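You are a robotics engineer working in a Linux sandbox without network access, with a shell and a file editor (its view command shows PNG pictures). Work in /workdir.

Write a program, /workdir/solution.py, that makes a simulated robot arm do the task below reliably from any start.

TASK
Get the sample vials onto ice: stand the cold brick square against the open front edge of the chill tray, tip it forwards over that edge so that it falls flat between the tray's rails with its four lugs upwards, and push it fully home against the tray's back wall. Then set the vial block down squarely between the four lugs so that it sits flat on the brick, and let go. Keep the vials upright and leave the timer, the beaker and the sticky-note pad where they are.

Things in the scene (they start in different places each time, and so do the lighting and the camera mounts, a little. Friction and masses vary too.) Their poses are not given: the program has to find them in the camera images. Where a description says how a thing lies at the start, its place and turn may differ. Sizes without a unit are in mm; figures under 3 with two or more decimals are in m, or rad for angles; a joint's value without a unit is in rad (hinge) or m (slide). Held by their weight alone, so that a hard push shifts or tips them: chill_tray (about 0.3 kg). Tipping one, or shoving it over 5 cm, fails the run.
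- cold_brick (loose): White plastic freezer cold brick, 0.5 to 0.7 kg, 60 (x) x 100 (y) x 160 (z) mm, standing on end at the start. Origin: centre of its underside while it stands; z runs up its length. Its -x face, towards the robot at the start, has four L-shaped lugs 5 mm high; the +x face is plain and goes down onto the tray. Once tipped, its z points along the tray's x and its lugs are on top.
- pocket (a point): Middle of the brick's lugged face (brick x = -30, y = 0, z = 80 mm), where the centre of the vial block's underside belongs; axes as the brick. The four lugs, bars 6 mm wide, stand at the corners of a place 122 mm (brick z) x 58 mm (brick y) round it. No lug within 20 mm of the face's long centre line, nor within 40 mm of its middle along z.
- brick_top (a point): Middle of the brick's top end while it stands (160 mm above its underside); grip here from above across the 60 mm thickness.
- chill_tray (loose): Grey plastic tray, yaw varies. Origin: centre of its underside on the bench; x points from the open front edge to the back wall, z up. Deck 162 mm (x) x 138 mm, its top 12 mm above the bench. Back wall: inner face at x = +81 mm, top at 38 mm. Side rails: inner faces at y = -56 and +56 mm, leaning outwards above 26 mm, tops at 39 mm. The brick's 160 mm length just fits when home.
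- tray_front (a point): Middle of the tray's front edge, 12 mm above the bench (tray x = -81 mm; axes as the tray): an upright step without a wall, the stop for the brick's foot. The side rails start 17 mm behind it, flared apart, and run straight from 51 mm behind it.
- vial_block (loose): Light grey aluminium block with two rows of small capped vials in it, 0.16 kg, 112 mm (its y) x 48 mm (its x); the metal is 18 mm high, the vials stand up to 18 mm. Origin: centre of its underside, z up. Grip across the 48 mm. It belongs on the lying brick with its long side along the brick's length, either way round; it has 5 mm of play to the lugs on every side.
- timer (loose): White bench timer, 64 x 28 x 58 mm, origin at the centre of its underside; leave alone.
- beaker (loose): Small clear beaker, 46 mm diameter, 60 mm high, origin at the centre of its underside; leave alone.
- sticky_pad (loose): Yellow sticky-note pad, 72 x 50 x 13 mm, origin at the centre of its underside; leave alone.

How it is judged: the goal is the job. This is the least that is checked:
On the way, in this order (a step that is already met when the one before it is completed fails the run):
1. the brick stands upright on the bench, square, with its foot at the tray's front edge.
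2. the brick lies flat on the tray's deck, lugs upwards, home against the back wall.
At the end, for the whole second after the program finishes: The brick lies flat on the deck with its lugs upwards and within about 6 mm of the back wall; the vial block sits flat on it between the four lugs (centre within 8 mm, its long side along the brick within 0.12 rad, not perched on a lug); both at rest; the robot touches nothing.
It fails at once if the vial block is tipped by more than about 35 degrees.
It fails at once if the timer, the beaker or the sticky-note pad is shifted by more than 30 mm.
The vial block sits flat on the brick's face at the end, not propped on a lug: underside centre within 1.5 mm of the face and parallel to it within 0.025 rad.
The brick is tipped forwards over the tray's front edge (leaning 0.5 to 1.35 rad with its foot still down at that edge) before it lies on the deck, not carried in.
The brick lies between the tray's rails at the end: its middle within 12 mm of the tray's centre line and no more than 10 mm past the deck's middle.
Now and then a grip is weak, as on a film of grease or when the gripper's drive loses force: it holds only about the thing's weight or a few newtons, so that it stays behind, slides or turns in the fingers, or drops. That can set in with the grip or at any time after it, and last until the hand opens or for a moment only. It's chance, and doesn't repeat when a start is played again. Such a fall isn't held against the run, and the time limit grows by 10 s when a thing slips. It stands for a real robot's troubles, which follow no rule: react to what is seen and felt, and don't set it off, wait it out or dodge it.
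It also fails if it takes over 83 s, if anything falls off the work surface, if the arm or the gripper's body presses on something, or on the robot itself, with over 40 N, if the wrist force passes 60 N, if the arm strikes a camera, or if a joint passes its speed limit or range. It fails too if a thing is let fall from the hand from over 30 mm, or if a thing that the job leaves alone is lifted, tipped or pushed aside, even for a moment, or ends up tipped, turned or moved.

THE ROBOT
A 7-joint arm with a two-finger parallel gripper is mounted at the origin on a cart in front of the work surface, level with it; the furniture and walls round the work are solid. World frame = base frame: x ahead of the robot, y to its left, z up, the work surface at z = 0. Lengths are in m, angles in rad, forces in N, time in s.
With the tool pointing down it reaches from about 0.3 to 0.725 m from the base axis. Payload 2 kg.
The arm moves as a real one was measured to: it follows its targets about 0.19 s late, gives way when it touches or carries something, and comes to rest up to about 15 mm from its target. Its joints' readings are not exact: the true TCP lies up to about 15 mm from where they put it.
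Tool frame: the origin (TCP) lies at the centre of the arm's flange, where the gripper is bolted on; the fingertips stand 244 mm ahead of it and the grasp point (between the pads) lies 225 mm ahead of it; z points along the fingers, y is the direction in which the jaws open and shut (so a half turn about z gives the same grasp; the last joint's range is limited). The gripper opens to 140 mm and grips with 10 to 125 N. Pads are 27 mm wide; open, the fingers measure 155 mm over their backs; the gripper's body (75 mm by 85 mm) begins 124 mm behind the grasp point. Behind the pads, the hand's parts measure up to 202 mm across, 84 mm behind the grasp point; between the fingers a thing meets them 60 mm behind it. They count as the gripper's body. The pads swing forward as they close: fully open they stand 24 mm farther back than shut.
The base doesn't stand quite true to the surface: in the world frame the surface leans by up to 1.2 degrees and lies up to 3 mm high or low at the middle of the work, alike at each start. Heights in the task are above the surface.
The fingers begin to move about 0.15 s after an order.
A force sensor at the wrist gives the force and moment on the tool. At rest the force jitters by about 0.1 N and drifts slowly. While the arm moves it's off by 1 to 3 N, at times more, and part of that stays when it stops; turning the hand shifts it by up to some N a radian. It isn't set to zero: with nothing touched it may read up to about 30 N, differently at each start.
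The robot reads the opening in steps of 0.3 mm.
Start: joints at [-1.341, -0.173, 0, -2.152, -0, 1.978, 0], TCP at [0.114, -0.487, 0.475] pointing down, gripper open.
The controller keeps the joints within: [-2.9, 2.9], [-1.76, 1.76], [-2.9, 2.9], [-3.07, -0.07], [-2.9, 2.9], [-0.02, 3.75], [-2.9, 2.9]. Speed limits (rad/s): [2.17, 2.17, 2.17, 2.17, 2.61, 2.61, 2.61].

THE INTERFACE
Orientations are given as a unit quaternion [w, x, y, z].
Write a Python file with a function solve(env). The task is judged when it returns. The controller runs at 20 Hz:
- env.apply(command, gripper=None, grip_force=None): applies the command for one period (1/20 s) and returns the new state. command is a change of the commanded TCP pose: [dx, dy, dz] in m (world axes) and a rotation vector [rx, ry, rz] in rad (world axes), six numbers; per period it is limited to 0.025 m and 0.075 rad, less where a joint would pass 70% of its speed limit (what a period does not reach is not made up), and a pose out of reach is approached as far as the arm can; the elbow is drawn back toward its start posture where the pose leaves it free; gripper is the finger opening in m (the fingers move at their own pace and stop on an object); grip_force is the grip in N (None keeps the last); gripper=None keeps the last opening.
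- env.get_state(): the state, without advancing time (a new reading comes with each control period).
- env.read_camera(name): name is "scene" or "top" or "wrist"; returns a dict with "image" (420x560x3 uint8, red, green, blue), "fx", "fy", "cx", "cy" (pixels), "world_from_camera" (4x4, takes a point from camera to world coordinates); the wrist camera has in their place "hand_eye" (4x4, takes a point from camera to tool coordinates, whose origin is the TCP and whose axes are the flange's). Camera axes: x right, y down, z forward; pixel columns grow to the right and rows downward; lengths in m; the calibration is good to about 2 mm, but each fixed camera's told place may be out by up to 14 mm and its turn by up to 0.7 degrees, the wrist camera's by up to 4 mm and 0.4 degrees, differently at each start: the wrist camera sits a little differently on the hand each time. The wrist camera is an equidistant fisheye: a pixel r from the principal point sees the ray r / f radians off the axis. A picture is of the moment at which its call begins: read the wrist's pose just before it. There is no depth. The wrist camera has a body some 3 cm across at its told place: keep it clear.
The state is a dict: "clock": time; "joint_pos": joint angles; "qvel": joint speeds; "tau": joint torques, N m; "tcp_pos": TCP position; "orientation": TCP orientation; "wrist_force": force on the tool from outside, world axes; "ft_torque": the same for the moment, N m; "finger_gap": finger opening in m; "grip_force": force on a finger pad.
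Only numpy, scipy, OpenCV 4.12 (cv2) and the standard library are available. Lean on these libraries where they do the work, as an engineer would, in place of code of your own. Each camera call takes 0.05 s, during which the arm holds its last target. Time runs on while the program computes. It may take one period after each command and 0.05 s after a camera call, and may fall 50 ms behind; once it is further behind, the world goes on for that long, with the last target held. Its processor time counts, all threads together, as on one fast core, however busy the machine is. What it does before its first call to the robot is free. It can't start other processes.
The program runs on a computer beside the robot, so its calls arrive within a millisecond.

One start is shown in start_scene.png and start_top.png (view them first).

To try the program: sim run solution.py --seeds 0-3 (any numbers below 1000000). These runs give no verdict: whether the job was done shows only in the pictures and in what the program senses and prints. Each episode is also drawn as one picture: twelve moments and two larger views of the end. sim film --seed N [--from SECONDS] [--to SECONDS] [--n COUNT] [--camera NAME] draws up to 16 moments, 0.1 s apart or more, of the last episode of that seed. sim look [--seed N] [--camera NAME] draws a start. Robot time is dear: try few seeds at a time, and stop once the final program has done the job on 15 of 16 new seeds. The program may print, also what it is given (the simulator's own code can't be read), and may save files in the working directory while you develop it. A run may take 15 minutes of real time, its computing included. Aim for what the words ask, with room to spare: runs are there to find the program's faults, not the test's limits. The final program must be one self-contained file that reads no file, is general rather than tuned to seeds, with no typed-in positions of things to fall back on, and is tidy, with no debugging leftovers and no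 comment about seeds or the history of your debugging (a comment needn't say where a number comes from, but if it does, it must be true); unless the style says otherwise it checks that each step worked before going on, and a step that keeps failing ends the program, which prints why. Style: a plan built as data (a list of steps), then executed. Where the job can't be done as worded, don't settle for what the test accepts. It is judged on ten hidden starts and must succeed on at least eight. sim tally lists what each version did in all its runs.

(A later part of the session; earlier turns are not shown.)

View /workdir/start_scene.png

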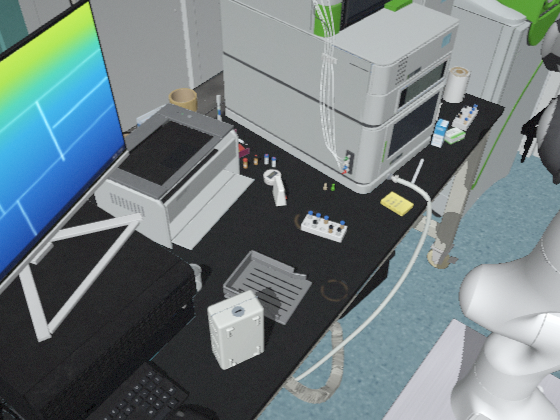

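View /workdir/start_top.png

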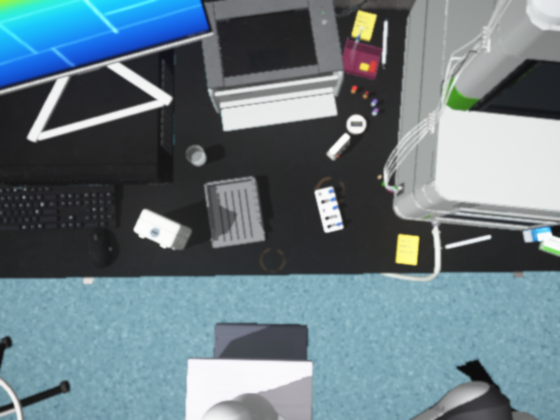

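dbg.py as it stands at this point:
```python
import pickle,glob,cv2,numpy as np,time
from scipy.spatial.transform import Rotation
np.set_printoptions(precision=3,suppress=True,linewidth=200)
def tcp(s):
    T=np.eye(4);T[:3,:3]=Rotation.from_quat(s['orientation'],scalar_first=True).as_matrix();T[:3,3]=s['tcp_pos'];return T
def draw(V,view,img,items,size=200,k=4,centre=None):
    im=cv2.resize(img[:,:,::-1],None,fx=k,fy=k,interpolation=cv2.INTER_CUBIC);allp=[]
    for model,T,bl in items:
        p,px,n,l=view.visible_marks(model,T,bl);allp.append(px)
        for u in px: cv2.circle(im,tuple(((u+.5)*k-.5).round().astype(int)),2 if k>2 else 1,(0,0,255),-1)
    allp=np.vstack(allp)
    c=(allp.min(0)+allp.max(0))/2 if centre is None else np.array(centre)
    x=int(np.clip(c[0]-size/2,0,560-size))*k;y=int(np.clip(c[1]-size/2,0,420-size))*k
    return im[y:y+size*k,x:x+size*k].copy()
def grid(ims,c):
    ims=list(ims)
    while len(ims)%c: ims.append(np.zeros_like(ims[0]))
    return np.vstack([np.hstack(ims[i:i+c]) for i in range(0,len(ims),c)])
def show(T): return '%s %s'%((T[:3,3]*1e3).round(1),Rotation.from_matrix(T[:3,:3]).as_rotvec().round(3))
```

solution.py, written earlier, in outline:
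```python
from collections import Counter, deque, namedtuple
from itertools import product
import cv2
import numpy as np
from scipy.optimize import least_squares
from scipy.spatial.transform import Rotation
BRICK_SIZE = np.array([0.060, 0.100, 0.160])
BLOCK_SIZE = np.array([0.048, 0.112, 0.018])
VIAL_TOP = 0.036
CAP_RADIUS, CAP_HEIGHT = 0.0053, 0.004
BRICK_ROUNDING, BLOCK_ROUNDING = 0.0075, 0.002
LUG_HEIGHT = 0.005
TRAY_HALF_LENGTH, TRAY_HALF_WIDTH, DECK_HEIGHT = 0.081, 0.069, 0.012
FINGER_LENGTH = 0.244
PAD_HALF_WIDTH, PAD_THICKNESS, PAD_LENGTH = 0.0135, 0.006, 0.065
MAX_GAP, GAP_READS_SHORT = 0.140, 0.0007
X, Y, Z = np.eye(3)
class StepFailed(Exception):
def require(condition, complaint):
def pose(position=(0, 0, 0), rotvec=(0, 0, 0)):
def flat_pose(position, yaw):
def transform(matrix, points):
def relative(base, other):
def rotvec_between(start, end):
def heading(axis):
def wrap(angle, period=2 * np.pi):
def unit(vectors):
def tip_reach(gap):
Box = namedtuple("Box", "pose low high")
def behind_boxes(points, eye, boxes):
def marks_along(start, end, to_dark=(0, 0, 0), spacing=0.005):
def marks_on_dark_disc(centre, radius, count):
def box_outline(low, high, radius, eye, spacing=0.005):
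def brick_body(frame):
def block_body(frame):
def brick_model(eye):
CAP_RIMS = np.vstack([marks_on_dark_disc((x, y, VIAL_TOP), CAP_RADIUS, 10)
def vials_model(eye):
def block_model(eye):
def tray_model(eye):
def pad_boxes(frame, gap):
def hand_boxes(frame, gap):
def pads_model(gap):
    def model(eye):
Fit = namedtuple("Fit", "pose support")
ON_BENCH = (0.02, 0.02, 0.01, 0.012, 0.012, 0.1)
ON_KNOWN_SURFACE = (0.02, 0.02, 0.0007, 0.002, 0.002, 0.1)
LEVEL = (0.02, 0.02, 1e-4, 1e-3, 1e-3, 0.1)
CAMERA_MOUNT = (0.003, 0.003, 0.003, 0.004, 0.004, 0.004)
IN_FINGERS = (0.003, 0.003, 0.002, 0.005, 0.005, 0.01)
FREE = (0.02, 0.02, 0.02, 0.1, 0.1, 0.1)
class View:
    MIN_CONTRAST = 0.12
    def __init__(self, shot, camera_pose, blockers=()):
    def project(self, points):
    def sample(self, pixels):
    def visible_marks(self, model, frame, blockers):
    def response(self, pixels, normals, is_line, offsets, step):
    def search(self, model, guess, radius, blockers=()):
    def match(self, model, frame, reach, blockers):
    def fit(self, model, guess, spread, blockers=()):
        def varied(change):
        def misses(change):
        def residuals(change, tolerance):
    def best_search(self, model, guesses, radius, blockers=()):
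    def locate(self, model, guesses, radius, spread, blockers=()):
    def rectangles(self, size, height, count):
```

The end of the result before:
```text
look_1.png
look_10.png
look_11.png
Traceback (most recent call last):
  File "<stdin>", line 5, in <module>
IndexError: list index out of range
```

```bash
cd /workdir; ls -tr pics | grep look | tr '\n' ' '; python3 - <<'E'
from dbg import *
from solution import *
import os
D=[pickle.load(open(f,'rb')) for f in sorted(glob.glob('data/cap_*.pkl'))]
for i,fn in zip(range(100,130),sorted(glob.glob('pics/look_*.png'),key=os.path.getmtime)[-30:]):
    im=cv2.imread(fn)[:,:,::-1].astype(float)
    d=min(D,key=lambda d:np.abs(cv2.resize(im,(560,420))-d['top']['image']).mean())
    top=View(d['top'],d['top']['world_from_camera']);r=[]
    for m,sz,h in((tray_model,(.166,.136),.02),(brick_model,(.06,.1),.16),(block_model,(.048,.112),.018)):
        f=top.rectangles(sz,h,1)[0];r+=[*f[:2,3],heading(f[:3,0])]
    r[8]=wrap(r[8]+np.pi/2,np.pi);print(i,np.round(r,2))
E
```

```text
look_1.png look_2.png look_3.png look_4.png look_5.png look_6.png look_7.png look_8.png look_9.png look_10.png look_11.png look_12.png look_13.png look_14.png look_15.png look_16.png look_17.png look_18.png look_19.png look_20.png look_21.png look_22.png look_23.png look_24.png look_25.png look_26.png look_27.png look_28.png look_29.png look_30.png look_31.png 100 [ 0.55  0.01  0.1   0.48 -0.2   0.31  0.48  0.22  0.1 ]
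101 [ 0.62 -0.04  0.    0.47 -0.16  0.1   0.45  0.2  -0.21]
102 [ 0.6   0.03 -0.1   0.49 -0.13  0.42  0.55  0.18 -0.52]
103 [ 0.62 -0.01 -0.21  0.41  0.28  0.21  0.46 -0.25  0.1 ]
104 [ 0.5   0.07  0.21  0.41  0.24  0.31  0.52 -0.19 -0.1 ]
105 [ 0.56  0.02  0.    0.51 -0.2   0.1   0.48  0.24  0.42]
106 [ 0.56 -0.02  0.    0.41  0.2  -0.21  0.52 -0.16  0.1 ]
107 [ 0.58 -0.06 -0.21  0.45  0.2   0.    0.53 -0.28 -0.52]
108 [ 0.56 -0.06 -0.1   0.53 -0.27  0.31  0.47  0.1   0.1 ]
109 [ 0.54 -0.04 -0.1   0.4   0.19  0.    0.56 -0.29  0.21]
110 [ 0.58  0.09  0.    0.4   0.22  0.1   0.46 -0.16  0.21]
111 [ 0.53 -0.15  0.1   0.53  0.12  0.1   0.52 -0.3   0.42]
112 [ 0.62  0.1  -0.21  0.46  0.29 -0.21  0.56 -0.08  0.84]
113 [ 0.57 -0.04  0.    0.48 -0.24 -0.21  0.48  0.3  -0.1 ]
114 [ 0.62 -0.17  0.1   0.5   0.2  -0.21  0.43 -0.31 -0.31]
115 [ 0.64 -0.08  0.21  0.42 -0.2  -0.1   0.48  0.18 -0.42]
116 [ 0.6  -0.11  0.21  0.48  0.21  0.1   0.43 -0.25 -0.1 ]
117 [ 0.56 -0.05 -0.1   0.5  -0.24 -0.21  0.51  0.12 -0.63]
118 [ 0.63 -0.06 -0.1   0.52  0.15  0.1   0.53 -0.29  0.21]
119 [ 0.65  0.04 -0.1   0.49  0.1  -0.52  0.56 -0.18  0.42]
120 [ 0.58 -0.14  0.1   0.43  0.16 -0.21  0.46 -0.29  0.21]
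121 [ 0.63 -0.08  0.    0.51 -0.28  0.1   0.51  0.14  0.21]
122 [ 0.59 -0.02 -0.1   0.42  0.2  -0.42  0.52 -0.26 -0.21]
123 [ 0.6   0.06 -0.1   0.58 -0.1  -0.1   0.44  0.28 -0.31]
124 [ 0.66 -0.01  0.1   0.48  0.2  -0.21  0.54 -0.27 -0.31]
125 [ 0.56 -0.07  0.1   0.44 -0.21  0.31  0.54  0.11 -0.31]
126 [ 0.62  0.02  0.1   0.44  0.12  0.21  0.55 -0.18  0.21]
127 [ 0.56 -0.05  0.21  0.5   0.24  0.42  0.51 -0.25 -0.1 ]
128 [ 0.65 -0.08 -0.21  0.5  -0.24  0.21  0.56  0.14 -0.42]
129 [ 0.51 -0.04  0.21  0.44 -0.29 -0.21  0.48  0.2   0.52]
```

```bash
cd /workdir; sim run dev.py --seeds 107,109,111,102 | grep -v standing; for f in $(ls -t data/run*.pkl|head -4); do echo $f; sed -n '/make room/,/carry the block/p' ${f%pkl}txt; done
```

```text
seed 107: ran (62.83 s, 1.28 s of it while the program computed)
  peaks (forces smoothed over 0.04 s; joint_speed as a share of its limit): {'wrist_N': 7.39, 'joint_speed': 0.51}
  printed:
    34.4 s: 'make room for the hand' failed: the grip has lost its force
    Done: the vial block sits between the lugs of the brick in the tray.
    data/run_217991257.pkl
     14.9   edge off [-2.7  1.  -0.6 -5.7  2.5 -4.1]
     20.6   home off [-25.8   1.2  -0.5  -0.    0.4   0.4]
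     28.2   home off [ 0.   1.5 -0.5  0.   0.   2.7]
     34.4 FAILED the grip has lost its force
     60.6   pocket off [-0.1 -1.1  1.2 -1.1  0.5 -0.9]
     61.4   pocket off [-0.3 -1.   0.3 -0.1  0.1 -5.4]
seed 109: ran (54.53 s, 0.98 s of it while the program computed)
  peaks (forces smoothed over 0.04 s; joint_speed as a share of its limit): {'wrist_N': 8.06, 'joint_speed': 0.5}
  printed:
    Done: the vial block sits between the lugs of the brick in the tray.
    data/run_217981270.pkl
     14.5   edge off [-1.8 -0.4 -0.1  2.2  2.5 -2.2]
     20.2   home off [-28.1  -0.4   0.    0.1  -0.1  -0.5]
     27.8   home off [-0.2 -1.5 -0.3  0.1  0.1 -8.3]
     52.3   pocket off [ 0.5  1.3  0.9  0.9 -1.  -3.1]
     53.1   pocket off [ 0.8  1.4  0.2  0.1 -0.1 -3.9]
seed 111: ran (55.3 s, 1.05 s of it while the program computed)
  peaks (forces smoothed over 0.04 s; joint_speed as a share of its limit): {'wrist_N': 7.8, 'joint_speed': 0.5}
  printed:
    Done: the vial block sits between the lugs of the brick in the tray.
    data/run_217979685.pkl
     16.7   edge off [-2.  -0.9  0.2 -3.5  7.2  0.1]
     22.4   home off [-27.1  -0.6  -0.3  -0.    0.2   0.3]
     30.0   home off [-0.1 -0.9 -0.3  0.  -0.   3.6]
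     53.1   pocket off [ 0.9  0.6  2.  -0.1 -2.1 -1.4]
     53.9   pocket off [ 1.1  1.3  0.3  0.1 -0.1 -1.6]
seed 102: ran (51.59 s, 1.09 s of it while the program computed)
  peaks (forces smoothed over 0.04 s; joint_speed as a share of its limit): {'wrist_N': 7.34, 'joint_speed': 0.49}
  printed:
    Done: the vial block sits between the lugs of the brick in the tray.
    data/run_217979931.pkl
     13.0   edge off [-0.8  0.1 -1.7  7.5 -6.3  2.8]
     18.7   home off [-31.1  -0.2   0.    0.    0.    3.4]
     26.5   home off [-0.4 -0.4  0.1  0.1 -0.1 -4.3]
     49.4   pocket off [ 0.4 -1.1  1.4 -0.8 -1.6  0.7]
     50.2   pocket off [-0.1 -1.4  0.2 -0.1  0.1 -2.2]
seed 102 drawn, picture: /workdir/pics/film_59_102.png
seed 107 drawn, picture: /workdir/pics/film_59_107.png
seed 109 drawn, picture: /workdir/pics/film_59_109.png
seed 111 drawn, picture: /workdir/pics/film_59_111.png
4 run
data/run_217991257.pkl
 28.2 make room for the hand
 30.3    block_model  [ 539.4 -278.3    3.2] [  -9.8    2.2 1088.2] sup 0.84  d=[-3.3  1.2  2. ]
 32.2    block_model  [ 540.1 -276.4    1.7] [  -6.2    4.8 1089.1] sup 0.77  d=[ 0.7  1.9 -1.5]
 33.3    block_model  [ 540.2 -275.8    1.3] [  -7.9    3.1 1089.8] sup 0.80  d=[ 0.1  0.6 -0.4]
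 34.4 FAILED the grip has lost its force
 37.6 make room for the hand
 38.7    block_model  [ 540.1 -278.7    3.7] [  -8.2    2.3 1093.1] sup 0.84  d=[-3.8  1.7  2.5]
 40.6    block_model  [ 541.  -277.1    1.6] [  -4.6    4.8 1093.9] sup 0.79  d=[ 0.9  1.7 -2.1]
 41.7    block_model  [ 541.2 -276.5    1.1] [  -6.8    3.7 1094.9] sup 0.80  d=[ 0.2  0.6 -0.5]
 47.5 find the block
 48.6    block_model  [ 427.7 -281.9   -1.2] [ -24.6   -3.7 1578.1] sup 0.85  d=[ 1.9 -0.4 -1. ]
 48.5 grip the block
 50.4    block_model  [ 428.8 -278.7   -1.7] [ -24.4   -3.8 1581.1] sup 0.82  d=[ 1.1  3.3 -0.5]
 51.4    block_model  [ 429.  -277.6   -1.5] [ -23.5   -0.8 1581.8] sup 0.83  d=[0.1 1.1 0.3]
 51.8   gap 45.8 inhand [ 0.2 -0.5  2.3]
 51.8 carry the block
data/run_217981270.pkl
 27.8 make room for the hand
 30.0    block_model  [ 563.8 -281.2    0.2] [  -13.2    -8.3 -1368.6] sup 0.84  d=[ 1.3  1.  -3.9]
 32.4    block_model  [ 565.  -279.    -0.3] [  -17.8    -2.5 -1366.5] sup 0.82  d=[ 1.2  2.2 -0.5]
 33.4    block_model  [ 565.4 -278.3   -0.3] [  -15.7    -1.8 -1365.4] sup 0.86  d=[ 0.4  0.7 -0. ]
 39.3 find the block
 40.4    block_model  [ 427.6 -282.5   -0.5] [    0.6   -22.3 -1571.4] sup 0.85  d=[ 1.2  0.6 -2.9]
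 40.4 grip the block
 42.2    block_model  [ 428.6 -279.7   -1. ] [    2.6   -19.9 -1567.9] sup 0.82  d=[ 1.1  2.8 -0.5]
 43.2    block_model  [ 428.8 -278.8   -0.8] [    4.3   -19.6 -1567.5] sup 0.84  d=[0.2 0.9 0.2]
 43.6   gap 45.8 inhand [ 0.3 -0.3  2.3]
 43.6 carry the block
data/run_217979931.pkl
 26.5 make room for the hand
 28.5    block_model  [544.2 177.9   6.4] [  -4.8   -7.6 1086.6] sup 0.83  d=[-8.   3.3  9.7]
 31.2    block_model  [542.4 178.3   3.5] [   6.1   -8.1 1090.4] sup 0.86  d=[-1.8  0.4 -3. ]
 32.2    block_model  [541.7 178.1   2.2] [  12.9   -8.1 1089.6] sup 0.87  d=[-0.7 -0.3 -1.3]
 36.8 find the block
 38.2    block_model  [507.9 152.7   1.6] [ -24.6   -8.7 1569.2] sup 0.87  d=[-0.  -1.4  5.4]
 38.1 grip the block
 40.0    block_model  [505.9 154.7   1.1] [ -14.7  -11.  1571.7] sup 0.83  d=[-2.   2.  -0.4]
 41.0    block_model  [505.3 155.2   0.8] [ -10.   -13.7 1571.6] sup 0.83  d=[-0.6  0.6 -0.3]
 41.4   gap 45.8 inhand [-0.5 -1.3  2.9]
 41.4 carry the block
data/run_217979685.pkl
 30.0 make room for the hand
 31.9    block_model  [ 516.5 -301.9   -1.1] [  -15.2    -5.4 -1181.1] sup 0.84  d=[-0.3  0.3 -1.8]
 34.4    block_model  [ 518.1 -299.3   -1.3] [  -20.8    -3.3 -1179.5] sup 0.82  d=[ 1.6  2.7 -0.2]
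 35.5    block_model  [ 518.7 -298.4   -1.1] [  -19.3    -3.5 -1178.8] sup 0.77  d=[0.6 0.9 0.2]
 40.7 find the block
 41.8    block_model  [ 427.  -290.2   -0.1] [   -2.1   -18.  -1576.4] sup 0.84  d=[ 0.8 -0.4  0.6]
 41.8 grip the block
 43.7    block_model  [ 428.  -287.2   -0.6] [   -4.1   -15.3 -1572.9] sup 0.84  d=[ 1.   3.  -0.4]
 44.7    block_model  [ 428.  -286.2   -0.2] [   -7.4   -10.7 -1571.5] sup 0.83  d=[-0.   1.   0.3]
 45.1   gap 45.8 inhand [ 0.1 -0.4  2.2]
 45.1 carry the block
```

```bash
cd /workdir; python3 - <<'E'
from dbg import *
R=pickle.load(open('data/run_217991257.pkl','rb'))
for s,w,t in R['ticks'][::2]:
    if 33.3<s['clock']<36.4: print('%.2f'%s['clock'],(tcp(s)@[0,0,.244,1])[:3],s['wrist_force'].round(1),round(s['finger_gap']*1e3,1),round(s['grip_force'],1))
for f in sorted(glob.glob('data/run_2179*.pkl')):
    q=np.array([k[0]['joint_pos'] for k in pickle.load(open(f,'rb'))['ticks']]);print(q.min(0).round(2),q.max(0).round(2))
E
sim film --seed 111 --from 31 --to 47 --n 12 --camera wrist
```

View /workdir/pics/film_59_111.png

```text
33.36 [ 0.505 -0.258  0.008] [-0.6  5.   5. ] 70.2 0.0
33.46 [ 0.505 -0.258  0.008] [-0.4  4.9  4.7] 60.0 0.0
33.56 [ 0.506 -0.258  0.009] [0.3 4.6 3.7] 45.5 44.1
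33.66 [ 0.506 -0.258  0.009] [-0.2  4.9  3.6] 45.5 44.1
33.76 [ 0.506 -0.258  0.009] [-0.1  4.8  3.5] 45.5 44.1
33.86 [ 0.506 -0.258  0.009] [-0.3  4.3  3.3] 45.5 44.1
33.96 [ 0.505 -0.258  0.009] [-0.2  4.7  3.1] 45.5 44.1
34.06 [ 0.505 -0.258  0.01 ] [-0.2  4.8  3.6] 45.5 44.1
34.16 [ 0.505 -0.257  0.012] [-0.5  4.5  3.9] 45.5 44.1
34.26 [ 0.506 -0.258  0.015] [0.  5.6 4.3] 47.1 16.4
34.36 [ 0.507 -0.258  0.017] [-0.5  5.   4.4] 47.4 11.7
34.46 [ 0.507 -0.258  0.018] [0.1 4.9 3.9] 45.2 47.0
34.56 [ 0.507 -0.258  0.018] [-0.4  5.2  4.3] 45.2 47.0
34.66 [ 0.507 -0.258  0.018] [-0.5  5.2  4.3] 45.2 47.0
34.76 [ 0.507 -0.258  0.018] [-0.4  4.9  4.1] 45.2 47.0
34.86 [ 0.507 -0.258  0.018] [-0.2  4.9  4.1] 45.2 47.0
34.96 [ 0.507 -0.258  0.018] [-0.1  5.2  4.5] 45.2 47.0
35.06 [ 0.507 -0.258  0.018] [0. 5. 4.] 45.2 47.0
35.16 [ 0.507 -0.258  0.018] [-0.1  5.1  4. ] 45.2 47.0
35.26 [ 0.507 -0.258  0.018] [-0.1  5.1  4.1] 45.2 47.0
35.36 [ 0.507 -0.258  0.018] [-0.1  5.3  3.8] 45.2 47.0
35.46 [ 0.507 -0.258  0.018] [-0.2  5.2  4. ] 45.2 47.0
35.56 [ 0.507 -0.258  0.018] [-0.1  5.1  4.2] 45.2 47.0
35.66 [ 0.507 -0.258  0.018] [-0.1  5.2  4.7] 45.2 47.1
35.76 [ 0.507 -0.259  0.017] [-0.5  5.2  5. ] 45.2 47.1
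35.86 [ 0.507 -0.259  0.016] [-0.2  5.3  6. ] 45.2 47.2
35.96 [ 0.507 -0.259  0.016] [-1.1  5.4  6.9] 45.2 47.2
36.06 [ 0.507 -0.259  0.016] [-0.3  5.5  6.5] 45.2 47.2
36.16 [ 0.507 -0.259  0.016] [-0.2  5.   5.3] 67.3 0.0
36.26 [ 0.507 -0.259  0.016] [-0.5  4.9  4.9] 69.8 0.0
36.36 [ 0.507 -0.259  0.016] [-0.1  4.9  5.2] 70.2 0.0
[-1.34 -0.37 -0.22 -2.69 -0.06  1.98 -1.97] [ 0.14  0.26  0.39 -2.07  0.92  2.88  0.  ]
[-1.34 -0.35 -0.18 -2.73 -0.95  1.98 -0.  ] [ 0.49  0.26  0.43 -1.97  0.08  3.03  1.72]
[-1.34 -0.41 -0.28 -2.7  -0.06  1.98 -1.52] [ 0.36  0.28  0.37 -2.1   0.94  2.89  0.09]
[-1.34 -0.35 -0.18 -2.7  -0.13  1.98 -1.52] [ 0.33  0.28  0.43 -1.93  0.93  3.09  0.15]
picture: /workdir/pics/part_4_111.png
```

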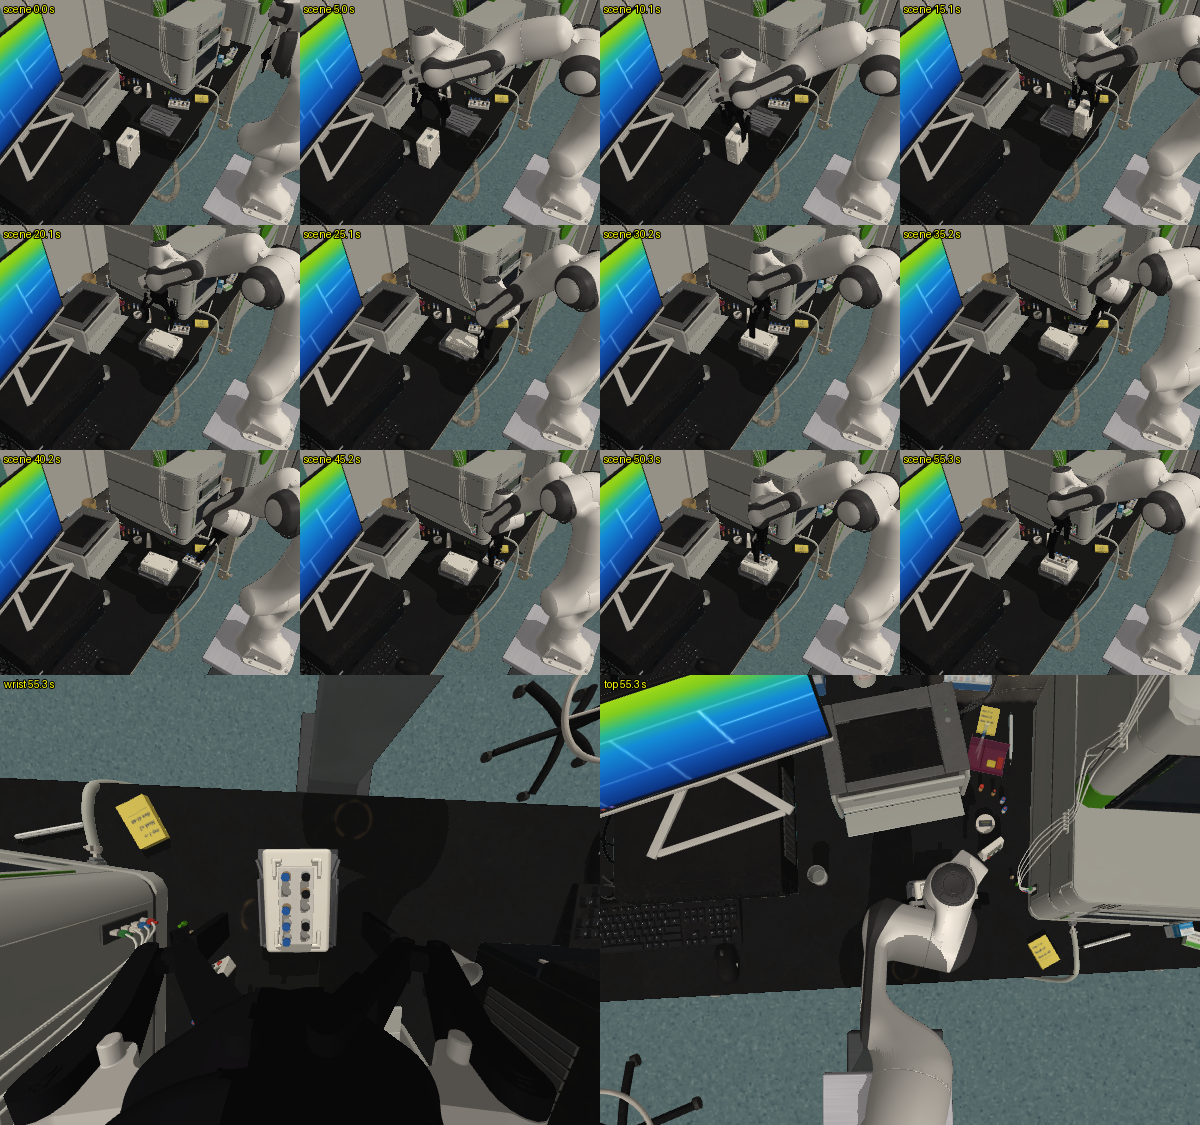

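```bash
cd /workdir; python3 - <<'E'
from dbg import *
from solution import *
out=[]
for fn in sorted(glob.glob('data/cap_*.pkl')):
    d=pickle.load(open(fn,'rb'));top=View(d['top'],d['top']['world_from_camera'])
    T=top.fit(tray_model,top.rectangles((.166,.136),.02,1)[0],LEVEL).pose
    x,y=np.meshgrid(np.arange(.16,-.1,-.001),np.arange(.13,-.13,-.001),indexing='ij')
    px=top.project(transform(T,np.stack([x,y,0*x+.02],-1))).astype('f4')
    im=cv2.remap(d['top']['image'][:,:,::-1].copy(),px,None,cv2.INTER_CUBIC)
    cv2.rectangle(im,(130-69,160-85-15),(130+69,160+81-15),(0,0,255));out.append(im)
cv2.imwrite('pics/a.png',grid(out,7))
E
```

View /workdir/pics/a.png

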